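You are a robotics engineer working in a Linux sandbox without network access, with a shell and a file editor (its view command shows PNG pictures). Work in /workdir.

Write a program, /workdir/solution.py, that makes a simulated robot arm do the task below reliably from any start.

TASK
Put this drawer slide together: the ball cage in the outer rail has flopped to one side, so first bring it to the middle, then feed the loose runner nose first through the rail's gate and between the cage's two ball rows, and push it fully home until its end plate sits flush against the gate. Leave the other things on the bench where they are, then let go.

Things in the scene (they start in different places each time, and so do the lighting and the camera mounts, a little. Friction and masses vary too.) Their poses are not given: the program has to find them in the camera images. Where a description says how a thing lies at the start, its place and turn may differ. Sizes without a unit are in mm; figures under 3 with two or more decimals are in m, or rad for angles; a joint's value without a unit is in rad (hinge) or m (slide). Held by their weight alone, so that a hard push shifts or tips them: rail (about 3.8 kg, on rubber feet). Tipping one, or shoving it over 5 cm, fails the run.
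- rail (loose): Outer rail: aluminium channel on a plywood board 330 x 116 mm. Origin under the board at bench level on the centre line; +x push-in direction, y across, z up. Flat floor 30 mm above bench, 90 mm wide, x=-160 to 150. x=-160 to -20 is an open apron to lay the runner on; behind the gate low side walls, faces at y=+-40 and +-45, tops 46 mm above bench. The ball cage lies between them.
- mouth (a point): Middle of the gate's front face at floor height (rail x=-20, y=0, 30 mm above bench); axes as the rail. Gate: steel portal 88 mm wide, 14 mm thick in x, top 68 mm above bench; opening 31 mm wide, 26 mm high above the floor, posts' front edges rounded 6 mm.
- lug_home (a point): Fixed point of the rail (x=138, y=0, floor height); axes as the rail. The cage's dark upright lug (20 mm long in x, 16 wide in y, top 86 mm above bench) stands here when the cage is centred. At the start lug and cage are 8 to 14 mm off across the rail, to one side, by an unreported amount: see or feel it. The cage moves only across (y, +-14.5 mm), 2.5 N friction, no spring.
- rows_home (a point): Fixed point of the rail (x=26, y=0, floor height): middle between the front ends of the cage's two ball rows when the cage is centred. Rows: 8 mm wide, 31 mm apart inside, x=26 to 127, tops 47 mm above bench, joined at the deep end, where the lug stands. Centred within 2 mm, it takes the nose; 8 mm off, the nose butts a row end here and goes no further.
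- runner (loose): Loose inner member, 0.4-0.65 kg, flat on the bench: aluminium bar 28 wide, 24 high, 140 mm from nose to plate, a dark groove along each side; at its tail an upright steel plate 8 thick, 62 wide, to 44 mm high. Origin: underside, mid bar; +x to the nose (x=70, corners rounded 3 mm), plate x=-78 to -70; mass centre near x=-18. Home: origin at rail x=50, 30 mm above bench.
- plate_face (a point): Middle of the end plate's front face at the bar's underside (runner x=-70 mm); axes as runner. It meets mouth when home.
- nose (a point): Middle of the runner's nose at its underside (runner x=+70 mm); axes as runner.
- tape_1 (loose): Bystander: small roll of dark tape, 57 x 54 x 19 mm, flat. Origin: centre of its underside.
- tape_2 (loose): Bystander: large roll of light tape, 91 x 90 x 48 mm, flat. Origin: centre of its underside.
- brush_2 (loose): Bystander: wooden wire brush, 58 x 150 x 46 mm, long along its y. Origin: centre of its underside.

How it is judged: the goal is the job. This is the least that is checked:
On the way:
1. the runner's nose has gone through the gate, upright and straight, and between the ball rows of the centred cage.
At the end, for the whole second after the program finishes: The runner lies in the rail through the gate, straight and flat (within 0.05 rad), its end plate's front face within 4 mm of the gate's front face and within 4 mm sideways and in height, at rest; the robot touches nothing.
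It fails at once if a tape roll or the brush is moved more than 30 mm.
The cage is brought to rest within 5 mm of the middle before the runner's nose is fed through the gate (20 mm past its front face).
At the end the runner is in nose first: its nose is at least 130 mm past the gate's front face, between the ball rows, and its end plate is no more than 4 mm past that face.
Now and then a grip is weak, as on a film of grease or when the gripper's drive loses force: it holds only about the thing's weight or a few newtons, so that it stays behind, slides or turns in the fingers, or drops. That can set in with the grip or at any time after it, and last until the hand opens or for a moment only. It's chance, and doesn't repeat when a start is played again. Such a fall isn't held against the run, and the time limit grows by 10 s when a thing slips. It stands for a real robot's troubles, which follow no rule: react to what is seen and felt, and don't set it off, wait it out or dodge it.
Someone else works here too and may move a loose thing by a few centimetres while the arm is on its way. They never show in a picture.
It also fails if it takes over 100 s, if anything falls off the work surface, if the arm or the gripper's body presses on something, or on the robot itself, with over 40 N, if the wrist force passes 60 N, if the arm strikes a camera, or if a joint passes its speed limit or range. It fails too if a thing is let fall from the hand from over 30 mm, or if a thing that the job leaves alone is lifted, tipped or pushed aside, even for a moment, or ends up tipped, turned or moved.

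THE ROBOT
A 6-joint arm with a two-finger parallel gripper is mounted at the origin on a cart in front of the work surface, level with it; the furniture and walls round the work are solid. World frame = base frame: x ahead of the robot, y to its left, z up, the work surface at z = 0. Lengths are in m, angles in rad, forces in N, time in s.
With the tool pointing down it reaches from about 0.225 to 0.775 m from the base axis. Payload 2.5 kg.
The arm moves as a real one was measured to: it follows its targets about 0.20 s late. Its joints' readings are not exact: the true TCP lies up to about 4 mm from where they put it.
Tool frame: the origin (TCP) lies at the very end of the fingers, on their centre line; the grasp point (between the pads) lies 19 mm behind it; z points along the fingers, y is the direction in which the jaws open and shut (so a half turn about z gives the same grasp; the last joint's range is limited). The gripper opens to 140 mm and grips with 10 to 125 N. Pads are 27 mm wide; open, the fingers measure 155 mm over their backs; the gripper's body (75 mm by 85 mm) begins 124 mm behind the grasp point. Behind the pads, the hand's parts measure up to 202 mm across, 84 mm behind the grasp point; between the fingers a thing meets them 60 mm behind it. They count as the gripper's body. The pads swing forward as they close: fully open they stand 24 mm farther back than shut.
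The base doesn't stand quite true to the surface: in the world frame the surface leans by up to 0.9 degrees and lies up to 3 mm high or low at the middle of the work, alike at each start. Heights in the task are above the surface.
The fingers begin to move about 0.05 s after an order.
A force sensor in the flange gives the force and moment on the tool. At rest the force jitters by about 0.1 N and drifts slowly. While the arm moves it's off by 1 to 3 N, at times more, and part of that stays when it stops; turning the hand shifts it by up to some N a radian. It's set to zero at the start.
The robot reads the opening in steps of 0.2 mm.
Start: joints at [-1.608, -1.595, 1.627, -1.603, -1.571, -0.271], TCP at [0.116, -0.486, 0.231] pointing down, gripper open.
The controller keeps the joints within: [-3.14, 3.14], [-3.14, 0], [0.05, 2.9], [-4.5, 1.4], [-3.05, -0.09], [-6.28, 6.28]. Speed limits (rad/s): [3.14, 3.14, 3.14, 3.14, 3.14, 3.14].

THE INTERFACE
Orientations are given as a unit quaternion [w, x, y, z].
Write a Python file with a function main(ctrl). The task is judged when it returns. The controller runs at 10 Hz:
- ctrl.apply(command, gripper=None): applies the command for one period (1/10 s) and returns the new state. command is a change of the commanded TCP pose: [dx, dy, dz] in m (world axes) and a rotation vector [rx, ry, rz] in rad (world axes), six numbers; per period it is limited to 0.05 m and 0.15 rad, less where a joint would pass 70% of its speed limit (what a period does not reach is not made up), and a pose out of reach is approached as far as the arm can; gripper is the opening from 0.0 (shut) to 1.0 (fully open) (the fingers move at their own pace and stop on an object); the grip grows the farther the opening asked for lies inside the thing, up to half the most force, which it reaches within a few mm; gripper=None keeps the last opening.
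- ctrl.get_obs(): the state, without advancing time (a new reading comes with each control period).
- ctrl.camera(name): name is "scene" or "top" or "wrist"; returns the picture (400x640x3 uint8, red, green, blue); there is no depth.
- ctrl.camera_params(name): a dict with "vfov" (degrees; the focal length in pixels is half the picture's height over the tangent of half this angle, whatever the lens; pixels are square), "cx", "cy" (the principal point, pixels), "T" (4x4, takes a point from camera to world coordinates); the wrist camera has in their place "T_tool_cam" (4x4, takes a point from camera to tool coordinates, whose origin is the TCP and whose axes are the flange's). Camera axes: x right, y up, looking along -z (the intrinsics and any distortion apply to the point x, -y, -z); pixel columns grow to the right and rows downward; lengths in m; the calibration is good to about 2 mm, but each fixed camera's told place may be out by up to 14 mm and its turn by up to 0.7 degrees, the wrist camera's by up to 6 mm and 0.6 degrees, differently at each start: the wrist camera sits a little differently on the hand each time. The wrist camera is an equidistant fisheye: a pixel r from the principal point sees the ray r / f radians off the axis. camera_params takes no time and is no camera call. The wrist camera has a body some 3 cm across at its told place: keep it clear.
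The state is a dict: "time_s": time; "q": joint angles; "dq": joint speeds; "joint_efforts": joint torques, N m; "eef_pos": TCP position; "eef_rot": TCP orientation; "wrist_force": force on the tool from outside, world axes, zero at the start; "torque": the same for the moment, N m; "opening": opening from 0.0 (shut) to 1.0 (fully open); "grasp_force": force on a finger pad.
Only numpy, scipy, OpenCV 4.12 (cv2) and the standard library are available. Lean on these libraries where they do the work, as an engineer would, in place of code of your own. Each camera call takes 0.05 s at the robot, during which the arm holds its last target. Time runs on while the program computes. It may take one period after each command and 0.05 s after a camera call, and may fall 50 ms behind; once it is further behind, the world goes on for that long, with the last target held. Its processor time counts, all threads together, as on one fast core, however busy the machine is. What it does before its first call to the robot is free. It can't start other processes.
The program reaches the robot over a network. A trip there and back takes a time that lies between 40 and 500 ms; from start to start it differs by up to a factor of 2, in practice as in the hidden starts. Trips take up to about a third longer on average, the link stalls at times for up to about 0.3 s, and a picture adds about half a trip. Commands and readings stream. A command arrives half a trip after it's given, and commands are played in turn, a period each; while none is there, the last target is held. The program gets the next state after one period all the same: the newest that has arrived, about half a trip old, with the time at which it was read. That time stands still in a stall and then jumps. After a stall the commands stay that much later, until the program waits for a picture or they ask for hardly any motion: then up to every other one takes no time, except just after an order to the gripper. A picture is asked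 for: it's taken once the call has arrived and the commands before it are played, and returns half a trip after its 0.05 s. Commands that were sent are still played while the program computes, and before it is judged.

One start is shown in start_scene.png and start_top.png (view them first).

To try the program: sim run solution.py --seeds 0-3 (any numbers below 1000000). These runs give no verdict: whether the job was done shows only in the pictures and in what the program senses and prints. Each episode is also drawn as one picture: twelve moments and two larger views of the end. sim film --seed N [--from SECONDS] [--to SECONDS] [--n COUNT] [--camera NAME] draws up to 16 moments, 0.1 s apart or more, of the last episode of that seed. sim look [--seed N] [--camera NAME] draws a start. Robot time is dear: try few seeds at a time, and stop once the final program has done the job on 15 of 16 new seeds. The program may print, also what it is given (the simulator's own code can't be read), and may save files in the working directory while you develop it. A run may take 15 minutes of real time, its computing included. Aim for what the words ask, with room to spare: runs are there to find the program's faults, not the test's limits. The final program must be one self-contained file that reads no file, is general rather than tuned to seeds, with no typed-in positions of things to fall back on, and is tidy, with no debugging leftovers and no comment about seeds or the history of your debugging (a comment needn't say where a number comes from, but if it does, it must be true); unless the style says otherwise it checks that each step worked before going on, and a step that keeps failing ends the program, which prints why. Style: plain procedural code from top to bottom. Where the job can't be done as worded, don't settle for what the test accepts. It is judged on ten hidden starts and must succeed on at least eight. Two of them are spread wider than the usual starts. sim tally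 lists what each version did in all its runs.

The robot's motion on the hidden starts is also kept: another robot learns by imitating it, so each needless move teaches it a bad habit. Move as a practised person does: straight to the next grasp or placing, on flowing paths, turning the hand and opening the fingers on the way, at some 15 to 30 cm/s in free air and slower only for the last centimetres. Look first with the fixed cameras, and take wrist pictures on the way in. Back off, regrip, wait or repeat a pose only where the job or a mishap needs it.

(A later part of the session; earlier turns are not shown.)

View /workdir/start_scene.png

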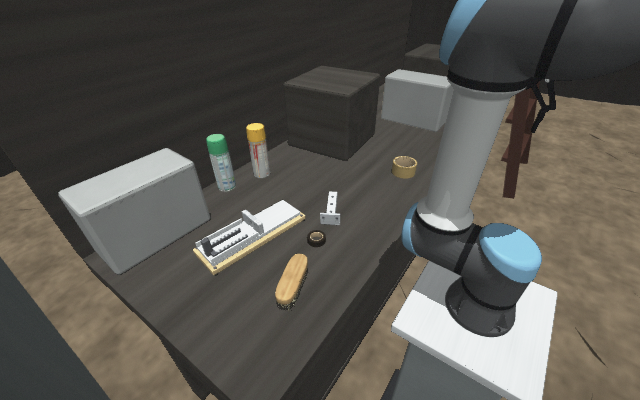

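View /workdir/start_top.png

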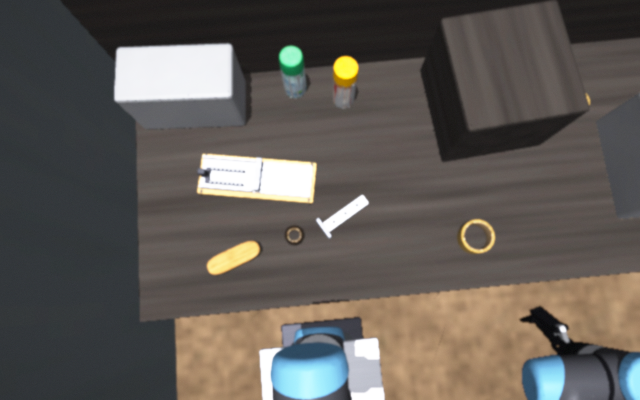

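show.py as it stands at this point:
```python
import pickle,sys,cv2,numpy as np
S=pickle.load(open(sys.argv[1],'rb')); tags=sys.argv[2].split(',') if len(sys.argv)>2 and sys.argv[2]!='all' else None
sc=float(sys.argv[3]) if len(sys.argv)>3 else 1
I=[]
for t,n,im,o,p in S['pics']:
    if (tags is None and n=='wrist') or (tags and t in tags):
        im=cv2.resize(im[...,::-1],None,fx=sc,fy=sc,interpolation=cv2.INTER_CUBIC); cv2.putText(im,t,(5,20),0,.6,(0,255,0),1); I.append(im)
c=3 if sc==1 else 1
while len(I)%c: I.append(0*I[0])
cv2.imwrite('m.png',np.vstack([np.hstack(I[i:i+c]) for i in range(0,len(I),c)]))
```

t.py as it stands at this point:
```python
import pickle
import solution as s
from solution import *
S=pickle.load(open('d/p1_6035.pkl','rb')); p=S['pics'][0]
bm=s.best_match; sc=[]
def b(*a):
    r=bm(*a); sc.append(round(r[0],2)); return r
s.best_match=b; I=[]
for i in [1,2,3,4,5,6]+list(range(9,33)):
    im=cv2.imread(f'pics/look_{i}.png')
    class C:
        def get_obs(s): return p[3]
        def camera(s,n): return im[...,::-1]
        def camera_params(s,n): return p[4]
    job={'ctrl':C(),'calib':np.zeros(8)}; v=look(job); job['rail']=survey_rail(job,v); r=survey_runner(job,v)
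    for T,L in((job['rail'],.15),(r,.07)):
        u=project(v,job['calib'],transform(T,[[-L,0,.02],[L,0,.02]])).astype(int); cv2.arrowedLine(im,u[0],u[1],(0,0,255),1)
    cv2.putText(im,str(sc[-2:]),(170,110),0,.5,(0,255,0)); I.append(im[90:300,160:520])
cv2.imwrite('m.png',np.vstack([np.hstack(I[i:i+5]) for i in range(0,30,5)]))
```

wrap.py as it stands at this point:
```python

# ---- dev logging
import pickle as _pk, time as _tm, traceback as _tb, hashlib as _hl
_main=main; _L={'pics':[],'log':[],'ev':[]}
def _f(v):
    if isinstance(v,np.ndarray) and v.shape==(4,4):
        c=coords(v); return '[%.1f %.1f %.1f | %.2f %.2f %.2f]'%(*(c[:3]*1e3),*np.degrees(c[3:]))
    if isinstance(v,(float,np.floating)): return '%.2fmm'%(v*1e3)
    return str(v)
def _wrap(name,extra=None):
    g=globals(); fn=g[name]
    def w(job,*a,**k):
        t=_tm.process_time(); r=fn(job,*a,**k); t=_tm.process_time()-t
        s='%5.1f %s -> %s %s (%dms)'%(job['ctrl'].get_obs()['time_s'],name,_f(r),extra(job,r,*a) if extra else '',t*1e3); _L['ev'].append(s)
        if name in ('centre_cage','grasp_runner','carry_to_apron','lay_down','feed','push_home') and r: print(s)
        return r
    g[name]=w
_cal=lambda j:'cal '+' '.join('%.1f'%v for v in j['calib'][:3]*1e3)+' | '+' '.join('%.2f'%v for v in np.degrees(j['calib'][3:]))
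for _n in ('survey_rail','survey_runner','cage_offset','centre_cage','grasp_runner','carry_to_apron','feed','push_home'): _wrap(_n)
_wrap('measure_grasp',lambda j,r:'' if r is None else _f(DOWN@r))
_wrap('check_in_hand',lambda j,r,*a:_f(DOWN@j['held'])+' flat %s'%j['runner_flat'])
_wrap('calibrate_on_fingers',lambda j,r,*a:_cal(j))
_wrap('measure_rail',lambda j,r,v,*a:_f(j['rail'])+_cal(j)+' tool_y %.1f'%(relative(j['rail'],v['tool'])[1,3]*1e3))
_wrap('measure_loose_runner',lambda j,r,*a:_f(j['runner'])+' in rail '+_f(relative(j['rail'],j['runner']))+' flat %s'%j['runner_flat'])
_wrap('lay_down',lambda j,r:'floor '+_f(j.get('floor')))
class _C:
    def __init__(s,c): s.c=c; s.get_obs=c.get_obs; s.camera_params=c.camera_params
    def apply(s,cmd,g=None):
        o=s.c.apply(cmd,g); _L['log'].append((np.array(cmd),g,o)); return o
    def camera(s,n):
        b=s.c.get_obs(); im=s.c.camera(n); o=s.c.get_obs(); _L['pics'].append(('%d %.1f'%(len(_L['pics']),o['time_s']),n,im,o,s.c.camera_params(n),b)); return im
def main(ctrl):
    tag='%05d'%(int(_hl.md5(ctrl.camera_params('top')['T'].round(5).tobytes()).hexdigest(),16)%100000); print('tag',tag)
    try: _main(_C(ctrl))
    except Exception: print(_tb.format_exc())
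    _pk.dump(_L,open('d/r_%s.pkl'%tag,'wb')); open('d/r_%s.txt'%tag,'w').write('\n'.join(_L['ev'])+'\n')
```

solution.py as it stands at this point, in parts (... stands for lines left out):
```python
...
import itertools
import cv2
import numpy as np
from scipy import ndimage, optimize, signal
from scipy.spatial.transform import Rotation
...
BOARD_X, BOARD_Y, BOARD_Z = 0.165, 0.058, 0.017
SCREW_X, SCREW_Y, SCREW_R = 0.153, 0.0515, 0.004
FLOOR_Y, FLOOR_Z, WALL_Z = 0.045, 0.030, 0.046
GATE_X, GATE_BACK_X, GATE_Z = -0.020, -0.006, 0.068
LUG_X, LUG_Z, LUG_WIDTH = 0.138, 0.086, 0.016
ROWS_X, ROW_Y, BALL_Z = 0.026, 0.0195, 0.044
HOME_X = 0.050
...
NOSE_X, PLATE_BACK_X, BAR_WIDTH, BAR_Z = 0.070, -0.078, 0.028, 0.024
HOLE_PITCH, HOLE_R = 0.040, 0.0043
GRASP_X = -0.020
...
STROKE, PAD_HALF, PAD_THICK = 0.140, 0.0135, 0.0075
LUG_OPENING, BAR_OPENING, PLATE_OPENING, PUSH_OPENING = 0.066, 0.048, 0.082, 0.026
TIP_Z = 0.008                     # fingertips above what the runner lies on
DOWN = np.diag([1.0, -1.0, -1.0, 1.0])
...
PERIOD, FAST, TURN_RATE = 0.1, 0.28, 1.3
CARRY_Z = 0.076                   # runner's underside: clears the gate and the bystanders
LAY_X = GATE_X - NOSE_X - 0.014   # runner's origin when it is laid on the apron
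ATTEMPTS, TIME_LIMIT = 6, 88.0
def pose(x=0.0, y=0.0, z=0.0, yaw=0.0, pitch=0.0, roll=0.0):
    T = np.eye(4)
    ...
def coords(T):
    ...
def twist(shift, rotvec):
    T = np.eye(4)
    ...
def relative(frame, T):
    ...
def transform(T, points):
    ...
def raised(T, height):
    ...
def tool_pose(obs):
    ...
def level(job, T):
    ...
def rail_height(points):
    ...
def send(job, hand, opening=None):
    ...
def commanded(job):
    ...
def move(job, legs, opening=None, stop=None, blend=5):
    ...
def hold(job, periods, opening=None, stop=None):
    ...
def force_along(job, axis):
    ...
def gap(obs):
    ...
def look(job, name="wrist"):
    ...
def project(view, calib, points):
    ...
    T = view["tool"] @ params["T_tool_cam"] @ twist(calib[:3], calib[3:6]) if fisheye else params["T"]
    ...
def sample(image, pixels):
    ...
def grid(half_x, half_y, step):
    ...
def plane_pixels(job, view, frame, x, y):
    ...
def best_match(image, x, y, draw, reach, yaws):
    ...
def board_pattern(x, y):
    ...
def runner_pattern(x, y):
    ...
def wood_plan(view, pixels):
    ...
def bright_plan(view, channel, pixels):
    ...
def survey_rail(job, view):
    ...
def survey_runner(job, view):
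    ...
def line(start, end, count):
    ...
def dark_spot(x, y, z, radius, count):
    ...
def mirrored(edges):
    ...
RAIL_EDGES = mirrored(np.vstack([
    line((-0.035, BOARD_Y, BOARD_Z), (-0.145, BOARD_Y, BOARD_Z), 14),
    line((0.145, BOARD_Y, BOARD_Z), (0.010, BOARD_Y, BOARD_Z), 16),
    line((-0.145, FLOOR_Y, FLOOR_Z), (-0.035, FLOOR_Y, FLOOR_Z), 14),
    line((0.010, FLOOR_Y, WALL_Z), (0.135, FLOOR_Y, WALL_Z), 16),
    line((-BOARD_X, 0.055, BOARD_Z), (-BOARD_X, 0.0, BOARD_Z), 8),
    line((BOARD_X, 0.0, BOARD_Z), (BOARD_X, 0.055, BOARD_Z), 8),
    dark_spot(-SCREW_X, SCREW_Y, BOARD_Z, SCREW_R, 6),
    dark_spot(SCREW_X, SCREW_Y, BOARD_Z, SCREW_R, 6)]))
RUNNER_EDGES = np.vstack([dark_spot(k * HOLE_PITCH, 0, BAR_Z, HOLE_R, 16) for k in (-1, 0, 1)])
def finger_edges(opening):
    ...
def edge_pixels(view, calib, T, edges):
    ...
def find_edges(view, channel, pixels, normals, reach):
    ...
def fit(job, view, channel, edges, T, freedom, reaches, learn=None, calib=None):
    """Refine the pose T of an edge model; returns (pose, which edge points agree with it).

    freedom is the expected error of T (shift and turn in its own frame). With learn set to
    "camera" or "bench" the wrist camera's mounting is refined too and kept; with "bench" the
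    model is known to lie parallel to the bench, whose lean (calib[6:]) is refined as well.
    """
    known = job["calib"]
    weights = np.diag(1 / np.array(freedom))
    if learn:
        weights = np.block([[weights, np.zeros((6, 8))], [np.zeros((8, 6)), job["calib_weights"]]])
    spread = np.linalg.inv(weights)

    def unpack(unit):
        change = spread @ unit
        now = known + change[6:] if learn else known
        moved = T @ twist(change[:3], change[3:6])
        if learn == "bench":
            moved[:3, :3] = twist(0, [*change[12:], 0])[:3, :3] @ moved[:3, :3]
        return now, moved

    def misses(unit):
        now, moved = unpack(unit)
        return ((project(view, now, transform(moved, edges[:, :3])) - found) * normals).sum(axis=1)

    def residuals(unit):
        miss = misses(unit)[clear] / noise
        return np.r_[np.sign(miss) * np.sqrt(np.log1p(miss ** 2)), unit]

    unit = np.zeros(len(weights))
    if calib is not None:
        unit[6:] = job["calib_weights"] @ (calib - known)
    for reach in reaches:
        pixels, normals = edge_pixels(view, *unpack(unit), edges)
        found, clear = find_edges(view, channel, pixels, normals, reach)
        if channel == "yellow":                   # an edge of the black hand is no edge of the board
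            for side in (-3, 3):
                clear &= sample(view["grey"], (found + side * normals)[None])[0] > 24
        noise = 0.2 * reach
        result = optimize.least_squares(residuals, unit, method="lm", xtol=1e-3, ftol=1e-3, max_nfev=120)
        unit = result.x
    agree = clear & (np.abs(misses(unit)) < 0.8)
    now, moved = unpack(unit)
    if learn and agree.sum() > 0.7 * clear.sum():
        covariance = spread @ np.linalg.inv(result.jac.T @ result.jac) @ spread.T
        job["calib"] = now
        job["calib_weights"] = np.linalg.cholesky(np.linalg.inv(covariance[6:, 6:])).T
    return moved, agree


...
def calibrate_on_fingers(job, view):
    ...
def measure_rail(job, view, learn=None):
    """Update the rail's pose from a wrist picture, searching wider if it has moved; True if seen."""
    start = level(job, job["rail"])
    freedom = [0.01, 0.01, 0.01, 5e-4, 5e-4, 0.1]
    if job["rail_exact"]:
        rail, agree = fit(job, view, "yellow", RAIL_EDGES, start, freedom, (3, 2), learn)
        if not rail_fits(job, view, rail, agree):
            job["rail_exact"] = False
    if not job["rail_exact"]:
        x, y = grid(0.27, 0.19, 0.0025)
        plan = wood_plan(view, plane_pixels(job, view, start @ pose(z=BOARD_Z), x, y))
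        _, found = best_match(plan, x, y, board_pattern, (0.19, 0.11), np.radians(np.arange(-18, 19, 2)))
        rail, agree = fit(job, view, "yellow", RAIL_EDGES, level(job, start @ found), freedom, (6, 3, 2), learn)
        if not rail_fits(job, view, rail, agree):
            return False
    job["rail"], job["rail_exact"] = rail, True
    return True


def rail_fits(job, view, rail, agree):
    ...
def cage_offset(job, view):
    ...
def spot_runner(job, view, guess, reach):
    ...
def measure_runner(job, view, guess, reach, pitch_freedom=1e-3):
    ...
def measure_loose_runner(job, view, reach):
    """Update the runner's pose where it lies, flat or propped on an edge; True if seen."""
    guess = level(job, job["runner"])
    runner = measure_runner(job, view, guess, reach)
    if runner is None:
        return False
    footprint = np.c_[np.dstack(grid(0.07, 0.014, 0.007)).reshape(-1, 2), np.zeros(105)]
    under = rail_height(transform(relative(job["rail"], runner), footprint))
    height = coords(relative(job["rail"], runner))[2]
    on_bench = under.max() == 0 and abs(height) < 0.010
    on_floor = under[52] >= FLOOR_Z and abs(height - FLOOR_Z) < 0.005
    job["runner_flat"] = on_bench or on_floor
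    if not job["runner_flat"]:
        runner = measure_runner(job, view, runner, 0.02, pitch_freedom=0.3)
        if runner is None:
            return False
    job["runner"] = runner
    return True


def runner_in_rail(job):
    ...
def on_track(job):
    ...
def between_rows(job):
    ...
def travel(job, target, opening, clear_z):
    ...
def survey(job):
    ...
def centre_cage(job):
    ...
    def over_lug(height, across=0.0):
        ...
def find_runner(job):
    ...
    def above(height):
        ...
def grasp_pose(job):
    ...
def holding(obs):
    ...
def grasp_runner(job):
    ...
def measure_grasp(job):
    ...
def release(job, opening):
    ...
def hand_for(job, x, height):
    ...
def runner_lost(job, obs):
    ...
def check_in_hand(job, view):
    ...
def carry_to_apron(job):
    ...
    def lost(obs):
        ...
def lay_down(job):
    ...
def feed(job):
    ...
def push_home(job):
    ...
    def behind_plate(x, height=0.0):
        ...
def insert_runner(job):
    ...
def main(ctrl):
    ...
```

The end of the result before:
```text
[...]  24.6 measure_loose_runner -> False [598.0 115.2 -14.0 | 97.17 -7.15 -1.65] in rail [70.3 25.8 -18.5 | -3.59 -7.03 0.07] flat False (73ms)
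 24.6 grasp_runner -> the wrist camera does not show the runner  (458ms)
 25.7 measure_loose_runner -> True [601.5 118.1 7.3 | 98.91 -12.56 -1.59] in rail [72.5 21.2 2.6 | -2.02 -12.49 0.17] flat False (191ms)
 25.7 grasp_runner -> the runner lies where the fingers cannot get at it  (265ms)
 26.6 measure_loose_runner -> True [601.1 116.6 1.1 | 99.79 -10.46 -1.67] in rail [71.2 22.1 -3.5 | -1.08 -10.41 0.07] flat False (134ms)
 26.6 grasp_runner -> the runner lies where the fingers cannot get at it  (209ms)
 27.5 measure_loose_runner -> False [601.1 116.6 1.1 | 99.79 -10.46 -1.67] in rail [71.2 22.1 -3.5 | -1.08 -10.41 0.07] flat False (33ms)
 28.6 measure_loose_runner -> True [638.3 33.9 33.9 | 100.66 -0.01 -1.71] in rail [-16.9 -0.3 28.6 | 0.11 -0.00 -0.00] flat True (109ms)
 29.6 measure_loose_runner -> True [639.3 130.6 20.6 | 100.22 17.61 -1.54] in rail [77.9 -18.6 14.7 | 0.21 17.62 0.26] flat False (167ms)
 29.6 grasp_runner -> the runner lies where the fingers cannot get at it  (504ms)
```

```bash
cd /workdir; cat > show.py <<'E'
import pickle,sys,cv2,numpy as np
rows=[]
for a in sys.argv[1:]:
    tag,_,sel=a.partition(':'); S=pickle.load(open('d/r_%s.pkl'%tag,'rb')); P=S['pics']
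    P=[P[int(i)] for i in sel.split(',')] if sel else [p for p in P if p[1]=='wrist'][1:]
    for p in P:
        im=np.ascontiguousarray(p[2][:360,140:460,::-1]); cv2.putText(im,tag+' '+p[0],(5,20),0,.5,(0,255,0),1); rows.append(im)
c=min(6,len(rows))
while len(rows)%c: rows.append(0*rows[0])
m=np.vstack([np.hstack(rows[i:i+c]) for i in range(0,len(rows),c)])
if c<4: m=cv2.resize(m,None,fx=2,fy=2,interpolation=cv2.INTER_CUBIC)
cv2.imwrite('m.png',m)
E
python3 show.py 29064:2,3,4,5,6,7,8,9,10 65705:2,3,4,5,6,7,8,9,10
```

View /workdir/m.png

```bash
cd /workdir; cat > tr.py <<'E'
import pickle,sys,numpy as np
np.set_printoptions(precision=1,suppress=True,linewidth=170)
S=pickle.load(open('d/r_%s.pkl'%sys.argv[1],'rb')); a,b=float(sys.argv[2]),float(sys.argv[3])
for c,g,o in S['log']:
    if a<=o['time_s']<=b: print('%.2f'%o['time_s'],c[:3]*1e3,g and round(g*140),o['eef_pos']*1e3,'F',o['wrist_force'],'op %.1f gf %.0f'%(o['opening']*140,o['grasp_force']))
E
python3 tr.py 29064 4.5 22.7
```

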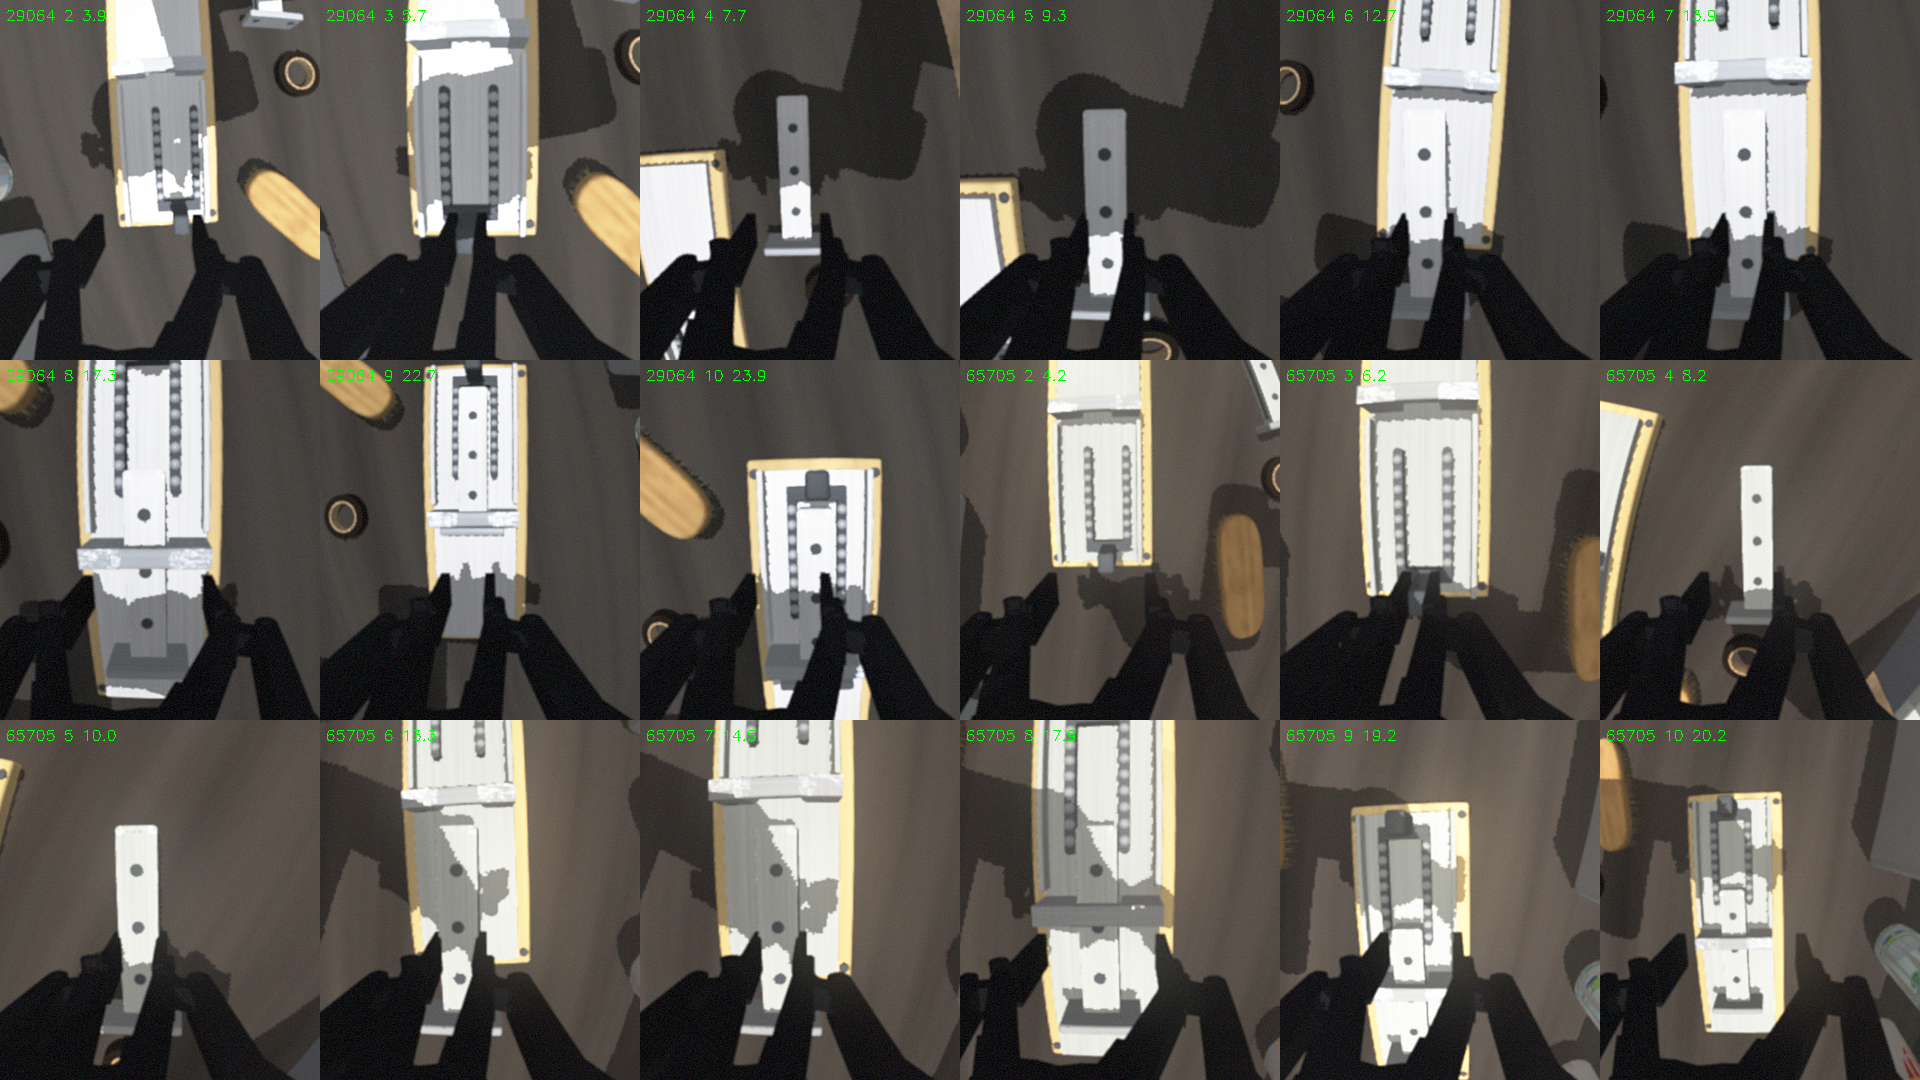

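```text
4.56 [ -3.5   0.9 -11.8] None [638.3 159.1 131.8] F [ 4.4 -1.   0.1] op 66.1 gf 0
4.67 [ -1.2   0.4 -11.3] None [633.7 160.2 122.3] F [ 3.6 -2.1 -0.2] op 66.1 gf 0
4.75 [ -0.    0.1 -10.2] None [630.5 161.  113.5] F [ 3.2 -2.2  0.6] op 66.1 gf 0
4.87 [ 0.2  0.  -7.4] None [627.5 161.8 100.8] F [ 3.3 -1.8  0.3] op 66.1 gf 0
4.96 [ 0.1  0.  -3.8] None [626.4 162.   91.2] F [ 3.2 -1.4 -0. ] op 66.1 gf 0
5.06 [ 0.  0. -1.] None [625.8 162.2  82.4] F [ 3.5 -1.7 -0.6] op 66.1 gf 0
5.16 [ 0.  0. -0.] None [625.6 162.3  76.2] F [ 2.7 -1.8 -0.7] op 66.1 gf 0
5.27 [0. 0. 0.] 13 [625.6 162.3  72.7] F [ 3.7 -1.8  0. ] op 66.1 gf 0
5.36 [0. 0. 0.] 13 [625.6 162.4  71.4] F [ 3.4 -1.2  0.2] op 56.1 gf 0
5.47 [0. 0. 0.] 13 [625.4 162.5  70.8] F [-1.1  0.9  0.6] op 29.1 gf 1
5.57 [0. 0. 0.] 13 [625.6 162.5  70.9] F [ 0.9 -1.   4.3] op 14.3 gf 35
5.84 [0. 0. 0.] 48 [625.7 162.5  70.9] F [ 1.2 -1.   4.9] op 14.3 gf 35
5.94 [0.  0.  1.7] 48 [625.6 162.4  70.6] F [ 3.5 -1.5 -0.1] op 28.5 gf 0
6.04 [0.  0.  6.7] 48 [625.6 162.4  70.6] F [ 3.5 -1.6  0. ] op 47.8 gf 0
6.14 [-1.2 -1.5 11.8] 48 [625.6 162.4  71.9] F [ 3.3 -1.4 -0.4] op 48.0 gf 0
6.23 [-5.1 -6.4 11.8] 48 [625.4 162.2  75.8] F [ 3.2 -1.6 -0.8] op 48.0 gf 0
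6.34 [-10.6 -13.5   6.4] 48 [624.5 160.9  84.5] F [ 3.7 -1.  -0.5] op 48.0 gf 0
6.44 [-15.2 -19.2   0.5] 48 [621.1 156.4  94.5] F [ 3.8 -0.4 -0.4] op 48.0 gf 0
6.53 [-17.  -21.6  -1.9] 48 [614.5 147.8 102. ] F [ 3.6 -1.   0.6] op 48.0 gf 0
6.64 [-17.3 -21.9  -2.2] 48 [602.2 131.5 106.8] F [ 4.3 -0.9  0.6] op 48.0 gf 0
6.74 [-17.3 -21.9  -2.2] 48 [587.5 112.5 107.6] F [ 3.5 -1.   0.6] op 48.0 gf 0
6.84 [-17.3 -21.9  -2.2] 48 [571.3  91.6 106.6] F [ 4.  -1.4  0.5] op 48.0 gf 0
6.93 [-17.3 -21.9  -2.2] 48 [555.9  71.8 105. ] F [ 3.6 -1.1  0.7] op 48.0 gf 0
7.04 [-17.3 -21.9  -2.2] 48 [537.3  48.2 102.7] F [ 3.6 -1.5  0.6] op 48.0 gf 0
7.13 [-16.9 -21.4  -2.2] 48 [521.5  28.1 100.8] F [ 3.2 -1.   0.7] op 48.0 gf 0
7.23 [-14.6 -18.6  -1.9] 48 [504.2   6.2  98.6] F [ 3.7 -0.4 -0.3] op 48.0 gf 0
7.33 [ -9.9 -12.6  -1.3] 48 [487.3 -15.3  96.4] F [ 3.7 -1.7 -0.2] op 48.0 gf 0
7.44 [-4.5 -5.8 -0.6] 48 [470.5 -36.3  94.1] F [ 2.8 -1.1 -0.4] op 48.0 gf 0
7.53 [-1.  -1.3 -0.1] 48 [459.2 -50.3  92.6] F [ 3.3 -1.7 -0.2] op 48.0 gf 0
7.78 [ 0.1 -0.2 -1.3] 48 [445.2 -67.   90.7] F [ 3.7 -1.2 -0.5] op 48.0 gf 0
7.90 [ 0.5 -0.6 -5.3] 48 [443.9 -68.5  90.3] F [ 3.7 -1.1  0.2] op 48.0 gf 0
8.01 [  1.   -1.2 -10.4] 48 [443.7 -69.2  89.1] F [ 3.5 -1.5  0.6] op 48.0 gf 0
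8.11 [  1.1  -1.4 -13.5] 48 [444.  -69.8  85.1] F [ 3.7 -1.4  0.9] op 48.0 gf 0
8.21 [  0.8  -1.  -13.2] 48 [444.7 -70.8  77.4] F [ 2.8 -1.1  1.3] op 48.0 gf 0
8.31 [  0.4  -0.5 -11.4] 48 [445.6 -71.9  66.6] F [ 3.2 -1.6  0.5] op 48.0 gf 0
8.40 [  0.1  -0.1 -10. ] 48 [446.4 -72.9  55.5] F [ 3.3 -1.6  0.6] op 48.0 gf 0
8.50 [ 0.   0.  -8.3] 48 [446.9 -73.6  43.6] F [ 3.6 -1.1  0. ] op 48.0 gf 0
8.60 [ 0.   0.  -5.5] 48 [447.2 -73.9  32.9] F [ 3.6 -1.9 -0.3] op 48.0 gf 0
8.71 [ 0.   0.  -2.4] 48 [447.2 -74.1  23. ] F [ 3.5 -1.9  0.3] op 48.0 gf 0
8.80 [ 0.   0.  -0.5] 48 [447.2 -74.1  16.8] F [ 3.7 -1.3 -0.3] op 48.0 gf 0
8.91 [0. 0. 0.] 0.0 [447.2 -74.1  12.3] F [ 3.3 -1.7  0.1] op 48.0 gf 0
8.99 [0. 0. 0.] 0.0 [447.2 -74.1  10.3] F [ 3.2 -1.6  0.3] op 38.0 gf 0
9.11 [0. 0. 0.] 0.0 [447.8 -74.3  10. ] F [-4.4  2.2 26.8] op 24.9 gf 62
9.37 [0.  0.  1.3] None [448.1 -74.5  10. ] F [-4.1  2.3 30.2] op 24.9 gf 63
9.45 [0.  0.  5.3] None [448.1 -74.5  10. ] F [-2.6  1.6 25.6] op 24.9 gf 62
9.57 [ 0.   0.  10.7] None [447.5 -74.2  10.3] F [ 3.5 -1.6 -6.4] op 24.9 gf 61
9.67 [ 0.   0.  14.7] None [446.7 -73.8  12.4] F [ 3.2 -1.9 -6.9] op 24.9 gf 61
9.78 [ 0.1 -0.  15.6] None [446.7 -73.9  19.9] F [ 3.4 -1.4 -7.3] op 24.9 gf 61
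9.88 [ 0.8 -0.1 13.6] None [446.9 -73.9  31. ] F [ 3.2 -1.3 -7. ] op 24.9 gf 61
9.97 [ 2.2 -0.4  9.2] None [447.2 -74.   44.5] F [ 2.6 -1.1 -6.6] op 24.9 gf 61
10.07 [ 3.9 -0.7  4.3] None [447.8 -74.2  57.1] F [ 3.6 -1.2 -6.4] op 24.9 gf 61
10.18 [ 5.  -0.9  1.1] None [449.4 -74.5  69.5] F [ 3.5 -1.4 -5.8] op 24.9 gf 61
10.27 [ 5.3 -0.9  0.1] None [451.8 -74.9  76.7] F [ 3.5 -2.1 -6.1] op 24.9 gf 61
10.38 [ 5.3 -0.9  0.1] None [455.8 -75.6  81.2] F [ 4.7 -2.7 -6.2] op 24.9 gf 61
10.47 [ 5.3 -0.9  0.1] None [460.1 -76.3  83. ] F [ 5.9 -2.8 -6.1] op 24.9 gf 61
10.56 [ 5.3 -0.9  0.1] None [464.6 -77.1  83.8] F [ 6.1 -4.2 -6.1] op 24.9 gf 61
10.68 [ 5.3 -0.9  0.1] None [470.6 -78.1  84.2] F [ 6.6 -5.6 -5.6] op 24.9 gf 61
10.78 [ 5.3 -0.9  0.1] None [475.8 -79.   84.4] F [ 6.2 -7.  -5.9] op 24.9 gf 61
10.86 [ 5.3 -0.9  0.1] None [480.2 -79.8  84.6] F [ 6.7 -7.9 -6.5] op 24.9 gf 61
10.97 [ 5.3 -0.9  0.1] None [486.3 -80.9  84.7] F [ 7.2 -9.3 -6.3] op 24.9 gf 61
11.07 [ 5.3 -0.9  0.1] None [491.6 -81.8  84.8] F [ 6.8 -9.9 -7.2] op 24.9 gf 61
11.18 [ 5.3 -0.9  0.1] None [496.9 -82.7  84.9] F [  5.9 -11.   -6.7] op 24.9 gf 61
11.28 [ 5.3 -0.9  0.1] None [502.2 -83.7  85. ] F [  5.7 -12.2  -6.2] op 24.9 gf 61
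11.36 [ 5.3 -0.9  0.1] None [506.5 -84.5  85.1] F [  5.7 -13.5  -6.4] op 24.9 gf 61
11.46 [ 5.3 -0.9  0.1] None [511.8 -85.4  85.3] F [  5.9 -14.5  -6.9] op 24.9 gf 61
11.57 [ 5.3 -0.9  0.1] None [518.  -86.4  85.4] F [  4.5 -15.2  -6.3] op 24.9 gf 61
11.68 [ 5.3 -0.9  0.1] None [523.2 -87.4  85.5] F [  3.4 -16.7  -6.1] op 24.9 gf 61
11.78 [ 5.3 -0.9  0.1] None [528.5 -88.3  85.7] F [  2.7 -16.9  -6.1] op 24.9 gf 61
11.86 [ 5.3 -0.9  0.1] None [532.9 -89.1  85.8] F [  1.2 -17.3  -6.1] op 24.9 gf 61
11.97 [ 5.3 -0.9  0.1] None [539.  -90.2  85.9] F [  0.6 -18.1  -6.7] op 24.9 gf 61
12.07 [ 5.3 -0.9  0.1] None [543.9 -91.1  86. ] F [ -0.2 -17.9  -6.7] op 24.9 gf 61
12.18 [ 5.2 -0.9  0.1] None [549.6 -92.   86.1] F [ -1.8 -17.9  -6.9] op 24.9 gf 61
12.28 [ 4.7 -0.8  0.1] None [554.9 -93.   86.3] F [ -3.3 -17.1  -6.6] op 24.9 gf 61
12.37 [ 3.3 -0.6  0.1] None [559.6 -93.8  86.3] F [ -3.9 -17.2  -6.9] op 24.9 gf 61
12.47 [ 1.6 -0.3  0. ] None [564.9 -94.8  86.5] F [ -5.4 -16.8  -5.8] op 24.9 gf 61
12.57 [ 0.4 -0.1  0. ] None [568.6 -95.4  86.5] F [ -5.7 -15.9  -6.5] op 24.9 gf 61
12.92 [ 0. -0. -1.] None [573.9 -96.3  86.6] F [ -7.  -16.4  -6.5] op 24.9 gf 61
13.01 [ 0. -0. -4.] None [574.1 -96.3  86.5] F [ -6.6 -16.5  -6.2] op 24.9 gf 61
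13.11 [ 0.  -0.1 -7.7] None [574.2 -96.4  85.7] F [ -6.8 -16.   -6.1] op 24.9 gf 61
13.21 [ 0.  -0.1 -9.6] None [574.3 -96.4  83.1] F [ -6.7 -16.4  -5.6] op 24.9 gf 61
13.31 [ 0.  -0.1 -8.2] None [574.3 -96.5  77.6] F [ -6.8 -16.3  -5.9] op 24.9 gf 61
13.40 [ 0.  -0.  -5.2] None [574.3 -96.6  70.6] F [ -7.  -16.   -6.2] op 24.9 gf 61
13.52 [ 0.  -0.  -2.6] None [574.3 -96.6  61.5] F [ -7.1 -15.5  -6.3] op 24.9 gf 61
13.61 [ 0.   0.  -0.9] None [574.2 -96.6  55.7] F [ -6.8 -16.   -6.7] op 24.9 gf 61
13.70 [ 0.   0.  -0.2] None [574.2 -96.6  51.7] F [ -6.7 -16.2  -6.7] op 24.9 gf 61
13.97 [ 0.   0.3 -0.4] None [574.2 -96.6  47.7] F [ -7.3 -16.1  -5.9] op 24.9 gf 61
14.07 [ 0.1  0.8 -1.3] None [574.2 -96.6  47.4] F [ -7.1 -15.9  -6. ] op 24.9 gf 61
14.18 [ 0.1  1.  -1.5] None [574.3 -96.4  47. ] F [ -7.1 -15.9  -5.9] op 24.9 gf 61
14.28 [ 0.1  0.8 -1.1] None [574.4 -95.8  46.1] F [ -7.1 -16.2  -6. ] op 24.9 gf 61
14.38 [ 0.1  0.5 -0.6] None [574.4 -95.1  45. ] F [ -6.9 -16.4  -5.9] op 24.9 gf 61
14.46 [ 0.1  0.5 -0.4] None [574.5 -94.5  44.1] F [ -6.8 -16.5  -6.3] op 24.9 gf 61
14.58 [ 0.1  0.5 -0.4] None [574.7 -93.7  43. ] F [ -7.  -16.5  -4.9] op 24.9 gf 61
14.68 [ 0.1  0.5 -0.4] None [575.  -93.3  42.8] F [ -8.1 -17.2   0.4] op 24.9 gf 62
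14.78 [0.1 0.5 0.1] None [575.3 -93.   42.7] F [ -8.7 -17.9   4.7] op 24.9 gf 62
14.88 [0.3 1.4 0.4] None [575.6 -92.7  42.7] F [ -9.2 -18.8   7.5] op 24.9 gf 63
14.98 [0.4 1.9 0.5] None [575.8 -92.3  42.7] F [ -8.1 -19.    6.4] op 24.9 gf 62
15.08 [0.4 2.  0.4] None [576.  -91.2  42.7] F [ -7.5 -18.4   4.1] op 24.9 gf 62
15.16 [0.5 2.4 0.3] None [576.1 -90.   42.8] F [ -7.4 -18.1   1.3] op 24.9 gf 62
15.28 [0.5 2.8 0.1] None [576.2 -87.5  42.9] F [ -6.8 -17.2  -2.6] op 24.9 gf 62
15.38 [0.6 3.  0. ] None [576.5 -85.2  43. ] F [ -7.2 -17.3  -4.1] op 24.9 gf 62
15.47 [0.8 4.4 0. ] None [576.9 -82.9  43.1] F [ -7.1 -17.   -4.6] op 24.9 gf 62
15.58 [1.3 6.7 0. ] None [577.4 -79.7  43.1] F [ -6.8 -17.3  -4.8] op 24.9 gf 61
15.68 [1.5 7.9 0. ] None [578.2 -75.8  43.1] F [ -6.3 -17.   -4.9] op 24.9 gf 61
15.78 [1.5 7.9 0. ] None [579.1 -70.9  43.2] F [ -7.  -16.8  -5. ] op 24.9 gf 61
15.87 [1.3 7.  0. ] None [580.3 -64.9  43.2] F [ -6.9 -16.4  -4.8] op 24.9 gf 61
15.98 [1.  5.2 0. ] None [581.9 -56.3  43.3] F [ -6.8 -16.5  -4.7] op 24.9 gf 61
16.07 [0.8 4.3 0. ] None [583.1 -50.3  43.3] F [ -6.6 -16.8  -4.7] op 24.9 gf 61
16.18 [1.  5.1 0. ] None [584.5 -43.1  43.3] F [ -6.9 -16.9  -4.4] op 24.9 gf 61
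16.28 [1.2 6.4 0. ] None [585.5 -37.9  43.3] F [ -7.2 -16.8  -4.7] op 24.9 gf 61
16.38 [1.1 5.5 0. ] None [586.4 -33.1  43.3] F [ -7.4 -17.4  -4.6] op 24.9 gf 61
16.48 [0.5 2.5 0. ] None [587.5 -27.5  43.4] F [ -6.8 -16.5  -4.5] op 24.9 gf 61
16.58 [0.1 0.4 0. ] None [588.6 -21.9  43.5] F [ -6.3 -16.5  -4.6] op 24.9 gf 61
16.67 [0. 0. 0.] None [589.2 -19.   43.5] F [ -6.3 -16.7  -4.4] op 24.9 gf 61
16.77 [0. 0. 0.] None [589.6 -16.6  43.5] F [ -6.4 -16.9  -4.7] op 24.9 gf 61
16.88 [0. 0. 0.] 82 [589.9 -15.3  43.5] F [ -5.8 -17.1  -4.4] op 24.9 gf 61
16.98 [0. 0. 0.] 82 [590.  -14.8  43.5] F [ -5.7 -16.6  -4.2] op 25.9 gf 45
17.07 [0. 0. 0.] 82 [590.2 -14.7  43.7] F [ -6.9 -16.1   0.1] op 47.2 gf 0
17.42 [0. 0. 0.] 82 [590.2 -14.6  43.8] F [ -6.9 -16.5  -0.2] op 82.0 gf 0
17.52 [-0.3 -1.5 -0. ] None [590.2 -14.6  43.8] F [ -7.  -16.4   0.1] op 82.0 gf 0
17.62 [-1.1 -5.9 -0.1] None [590.2 -14.8  43.8] F [ -6.8 -16.3  -0.2] op 82.0 gf 0
17.72 [ -2.2 -11.8  -0.3] None [590.  -15.7  43.8] F [ -7.4 -15.2  -0.2] op 82.0 gf 0
17.81 [ -3.  -16.2  -0.4] None [589.4 -19.   43.8] F [ -6.8 -15.3  -0.1] op 82.0 gf 0
17.91 [ -3.2 -17.   -0.4] None [588.  -26.7  43.6] F [ -6.7 -15.   -0.3] op 82.0 gf 0
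18.02 [ -2.7 -14.2  -0.3] None [585.7 -39.9  43.3] F [ -7.4 -15.3  -0.5] op 82.0 gf 0
18.11 [-1.7 -9.1 -0.2] None [583.1 -53.5  43. ] F [ -7.1 -15.9  -0.4] op 82.0 gf 0
18.21 [-0.7 -3.9 -0.1] None [580.4 -68.2  42.7] F [ -7.7 -16.6  -0.6] op 82.0 gf 0
18.32 [-0.1 -0.8 -0. ] None [577.9 -81.   42.4] F [ -7.  -16.8  -0.1] op 82.0 gf 0
18.38 [0. 0. 0.] 26 [577.  -85.9  42.3] F [ -6.9 -16.2   0.4] op 82.0 gf 0
18.50 [0. 0. 0.] 26 [575.8 -91.9  42.2] F [ -7.  -16.5  -0.2] op 74.0 gf 0
18.61 [0. 0. 0.] 26 [575.4 -93.8  42.1] F [ -7.1 -16.2  -0.3] op 47.2 gf 0
18.72 [0.2 1.  0. ] None [575.3 -94.5  42.1] F [ -7.  -15.9  -0.2] op 26.3 gf 0
18.81 [0.6 2.9 0. ] None [575.2 -94.7  42.1] F [ -6.8 -15.9  -0.1] op 26.1 gf 0
18.91 [0.8 3.9 0. ] None [575.2 -94.4  42.1] F [ -6.7 -16.3  -0.3] op 26.1 gf 0
19.01 [1.1 5.6 0. ] None [575.6 -92.9  42.1] F [ -7.1 -16.5  -0.6] op 26.1 gf 0
19.11 [1.7 9.1 0. ] None [576.  -90.2  42.1] F [ -6.9 -16.7  -0. ] op 26.1 gf 0
19.22 [ 2.1 10.8  0. ] None [577.  -85.8  42.2] F [ -6.9 -17.6   0.3] op 26.1 gf 0
19.32 [ 2.1 10.8  0. ] None [578.2 -79.3  42.2] F [ -7.4 -18.6  -0.5] op 26.1 gf 1
19.41 [ 2.1 10.8  0. ] None [579.8 -71.4  42.2] F [ -7.1 -18.1  -0.5] op 26.1 gf 1
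19.52 [1.7 8.9 0. ] None [581.9 -60.6  42.3] F [ -6.8 -18.    0.3] op 26.1 gf 1
19.62 [1. 5. 0.] None [583.9 -50.2  42.3] F [ -6.7 -17.5  -0.1] op 26.1 gf 1
19.72 [0.6 3.  0. ] None [585.7 -40.4  42.3] F [ -7.3 -17.5   0.1] op 26.1 gf 1
19.82 [0.5 2.6 0. ] None [587.2 -32.8  42.4] F [ -7.1 -17.8   0.3] op 26.1 gf 1
19.91 [0.3 1.6 0. ] None [588.1 -27.9  42.4] F [ -6.8 -17.8   0.2] op 26.1 gf 1
20.00 [0.2 0.8 0. ] None [588.7 -24.4  42.5] F [ -6.7 -17.5   0.1] op 26.1 gf 1
20.11 [0.1 0.6 0. ] None [589.3 -21.4  42.5] F [ -6.4 -18.    0.2] op 26.1 gf 1
20.22 [0.1 0.6 0. ] None [589.6 -19.6  42.5] F [ -7.  -17.9   0.3] op 26.1 gf 1
20.32 [0.1 0.6 0. ] None [589.9 -18.6  42.5] F [ -6.7 -18.    0.3] op 26.1 gf 1
20.42 [0.1 0.6 0. ] None [590.  -17.8  42.5] F [ -6.7 -18.1   0.2] op 26.1 gf 1
20.49 [0.1 0.6 0. ] None [590.1 -17.3  42.5] F [ -6.8 -18.1  -0.1] op 26.1 gf 1
20.60 [0.1 0.6 0. ] None [590.2 -16.6  42.5] F [ -6.4 -18.1   0.1] op 26.1 gf 1
20.72 [0.1 0.6 0. ] None [590.3 -15.9  42.5] F [ -6.6 -18.    0.1] op 26.1 gf 1
20.82 [0.1 0.6 0. ] None [590.5 -15.3  42.5] F [ -6.7 -18.    0.2] op 26.1 gf 1
20.90 [0.1 0.6 0. ] None [590.6 -14.8  42.5] F [ -6.7 -18.    0. ] op 26.1 gf 1
21.02 [0.1 0.6 0. ] None [590.7 -14.2  42.5] F [ -7.  -17.8   0.3] op 26.1 gf 1
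21.10 [0.1 0.5 0. ] None [590.8 -13.7  42.5] F [ -6.8 -17.9   0.4] op 26.1 gf 1
21.22 [0.1 0.3 0. ] None [590.9 -13.   42.5] F [ -6.4 -18.1   0.5] op 26.1 gf 1
21.32 [0.  0.1 0. ] None [591.  -12.4  42.5] F [ -7.  -17.6  -0.1] op 26.1 gf 1
21.42 [-0.1 -0.6  0.2] None [591.1 -12.   42.5] F [ -7.1 -18.6   0.4] op 26.1 gf 1
21.52 [-0.4 -2.2  1.6] None [591.2 -11.9  42.6] F [ -6.6 -19.5   0.1] op 26.1 gf 2
21.62 [-0.8 -3.6  5.4] None [591.1 -12.   42.6] F [ -6.1 -17.7  -1.3] op 26.1 gf 1
21.72 [-0.9 -3.5 11.1] None [590.8 -12.7  43.4] F [ -6.7 -16.   -0.5] op 26.1 gf 0
21.82 [-0.7 -2.3 16.4] None [590.2 -15.   46.4] F [ -6.3 -15.7  -0.8] op 26.1 gf 0
21.92 [-0.6 -1.2 19.3] None [589.5 -18.   53.3] F [ -7.  -15.9  -0.3] op 26.1 gf 0
22.00 [-0.5 -0.9 19.6] None [589.  -20.4  62.7] F [ -7.2 -16.   -0.5] op 26.1 gf 0
22.11 [-0.5 -0.8 17.3] None [588.5 -22.8  79.1] F [ -6.7 -16.6  -0.7] op 26.1 gf 0
22.15 [-0.3 -0.6 12. ] None [588.3 -23.5  86.3] F [ -7.  -16.   -1.1] op 26.1 gf 0
22.15 [-0.2 -0.3  5.6] None [588.3 -23.5  86.3] F [ -7.  -16.   -1.1] op 26.1 gf 0
22.42 [-0.  -0.1  1.3] None [587.2 -26.3 131.4] F [ -7.2 -16.1   0.5] op 26.1 gf 0
```

```bash
cd /workdir; cat > rp.py <<'E'
import pickle,sys,time,numpy as np
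exec(open('solution.py').read()+open('wrap.py').read())
class C:
    def get_obs(s): return s.p[3] if s.done else s.p[5]
    def camera(s,n): s.done=True; return s.p[2]
    def camera_params(s,n): return s.p[4]
def load(tag):
    c=C(); P=pickle.load(open('d/r_%s.pkl'%tag,'rb'))['pics']
    job={"ctrl":c,"calib": np.zeros(8), "calib_weights": np.diag(1 / np.array([0.004] * 3 + [0.006] * 3 + [0.012] * 2)),'rail_exact':False,'runner_flat':True}
    def V(i): c.p=P[i]; c.done=False; return look(job)
    v=V(0); job['rail']=survey_rail(job,v); job['runner']=survey_runner(job,v); calibrate_on_fingers(job,V(1))
    return job,V
E
cat > t.py <<'E'
from rp import *
from rp import _f,_L
out=[]
for tag,ids in (('29064',(6,8,9)),('65705',(6,8,9,10))):
    job,V=load(tag)
    for i in (2,3,6,7): measure_rail(job,V(i),'bench')
    for i in ids:
        v=V(i); x,y=grid(.2,.06,.001); measure_rail(job,v)
        plan=cv2.GaussianBlur(np.nan_to_num(sample(v['grey'],plane_pixels(job,v,job['rail']@pose(z=.054 if i>7 else .1),x,y))),(0,0),.8)
        rim=cv2.erode(plan,cv2.circle(np.zeros((17,17),np.uint8),(8,8),8,1))
        core=cv2.dilate(plan,cv2.getStructuringElement(cv2.MORPH_ELLIPSE,(5,5)))
        d=np.where(rim>60,rim/(core+5),0); n,lab=cv2.connectedComponents((d>1.0).astype(np.uint8))
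        print(tag,i,[(int(x[lab==k].mean()*1e3),int(y[lab==k].mean()*1e3),round(float(d[lab==k].max()),2)) for k in range(1,n)])
E
python3 t.py
```

```text
29064 6 [(16, -18, 1.31), (-142, 1, 2.08), (-103, 3, 2.14), (-63, 6, 2.17), (16, 11, 1.21)]
29064 8 [(36, -20, 1.36), (48, -20, 1.19), (59, -20, 1.08), (71, -21, 1.17), (82, -21, 1.14), (94, -20, 1.1), (105, -20, 1.16), (-60, 0, 2.08), (-20, 0, 1.69), (19, 0, 2.19), (35, 17, 1.15)]
29064 9 [(34, -20, 1.38), (46, -20, 1.09), (58, -21, 1.16), (69, -20, 1.13), (81, -20, 1.12), (92, -20, 1.15), (104, -20, 1.16), (115, -21, 1.1), (14, 0, 1.97), (54, 0, 1.94), (94, 0, 1.82), (34, 17, 1.16), (58, 17, 1.09), (92, 17, 1.02), (104, 17, 1.12), (115, 17, 1.03), (46, 18, 1.04), (69, 18, 1.03)]
65705 6 [(15, -19, 1.28), (-102, 1, 1.68), (-63, 0, 1.5), (-141, 3, 1.47), (15, 9, 1.11)]
65705 8 [(60, -19, 1.01), (71, -19, 1.02), (83, -18, 1.0), (94, -18, 1.06), (105, -19, 1.01), (-57, 0, 1.83), (-19, 0, 1.15), (22, 0, 1.55), (36, 18, 1.18)]
65705 9 [(96, -19, 1.02), (107, -19, 1.05), (84, -18, 1.03), (-57, 1, 1.47), (21, 0, 1.61)]
65705 10 [(71, -19, 1.02), (83, -19, 1.04), (95, -19, 1.04), (-58, 0, 1.61), (-20, 0, 1.13), (21, 0, 1.64), (37, 19, 1.04)]
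```

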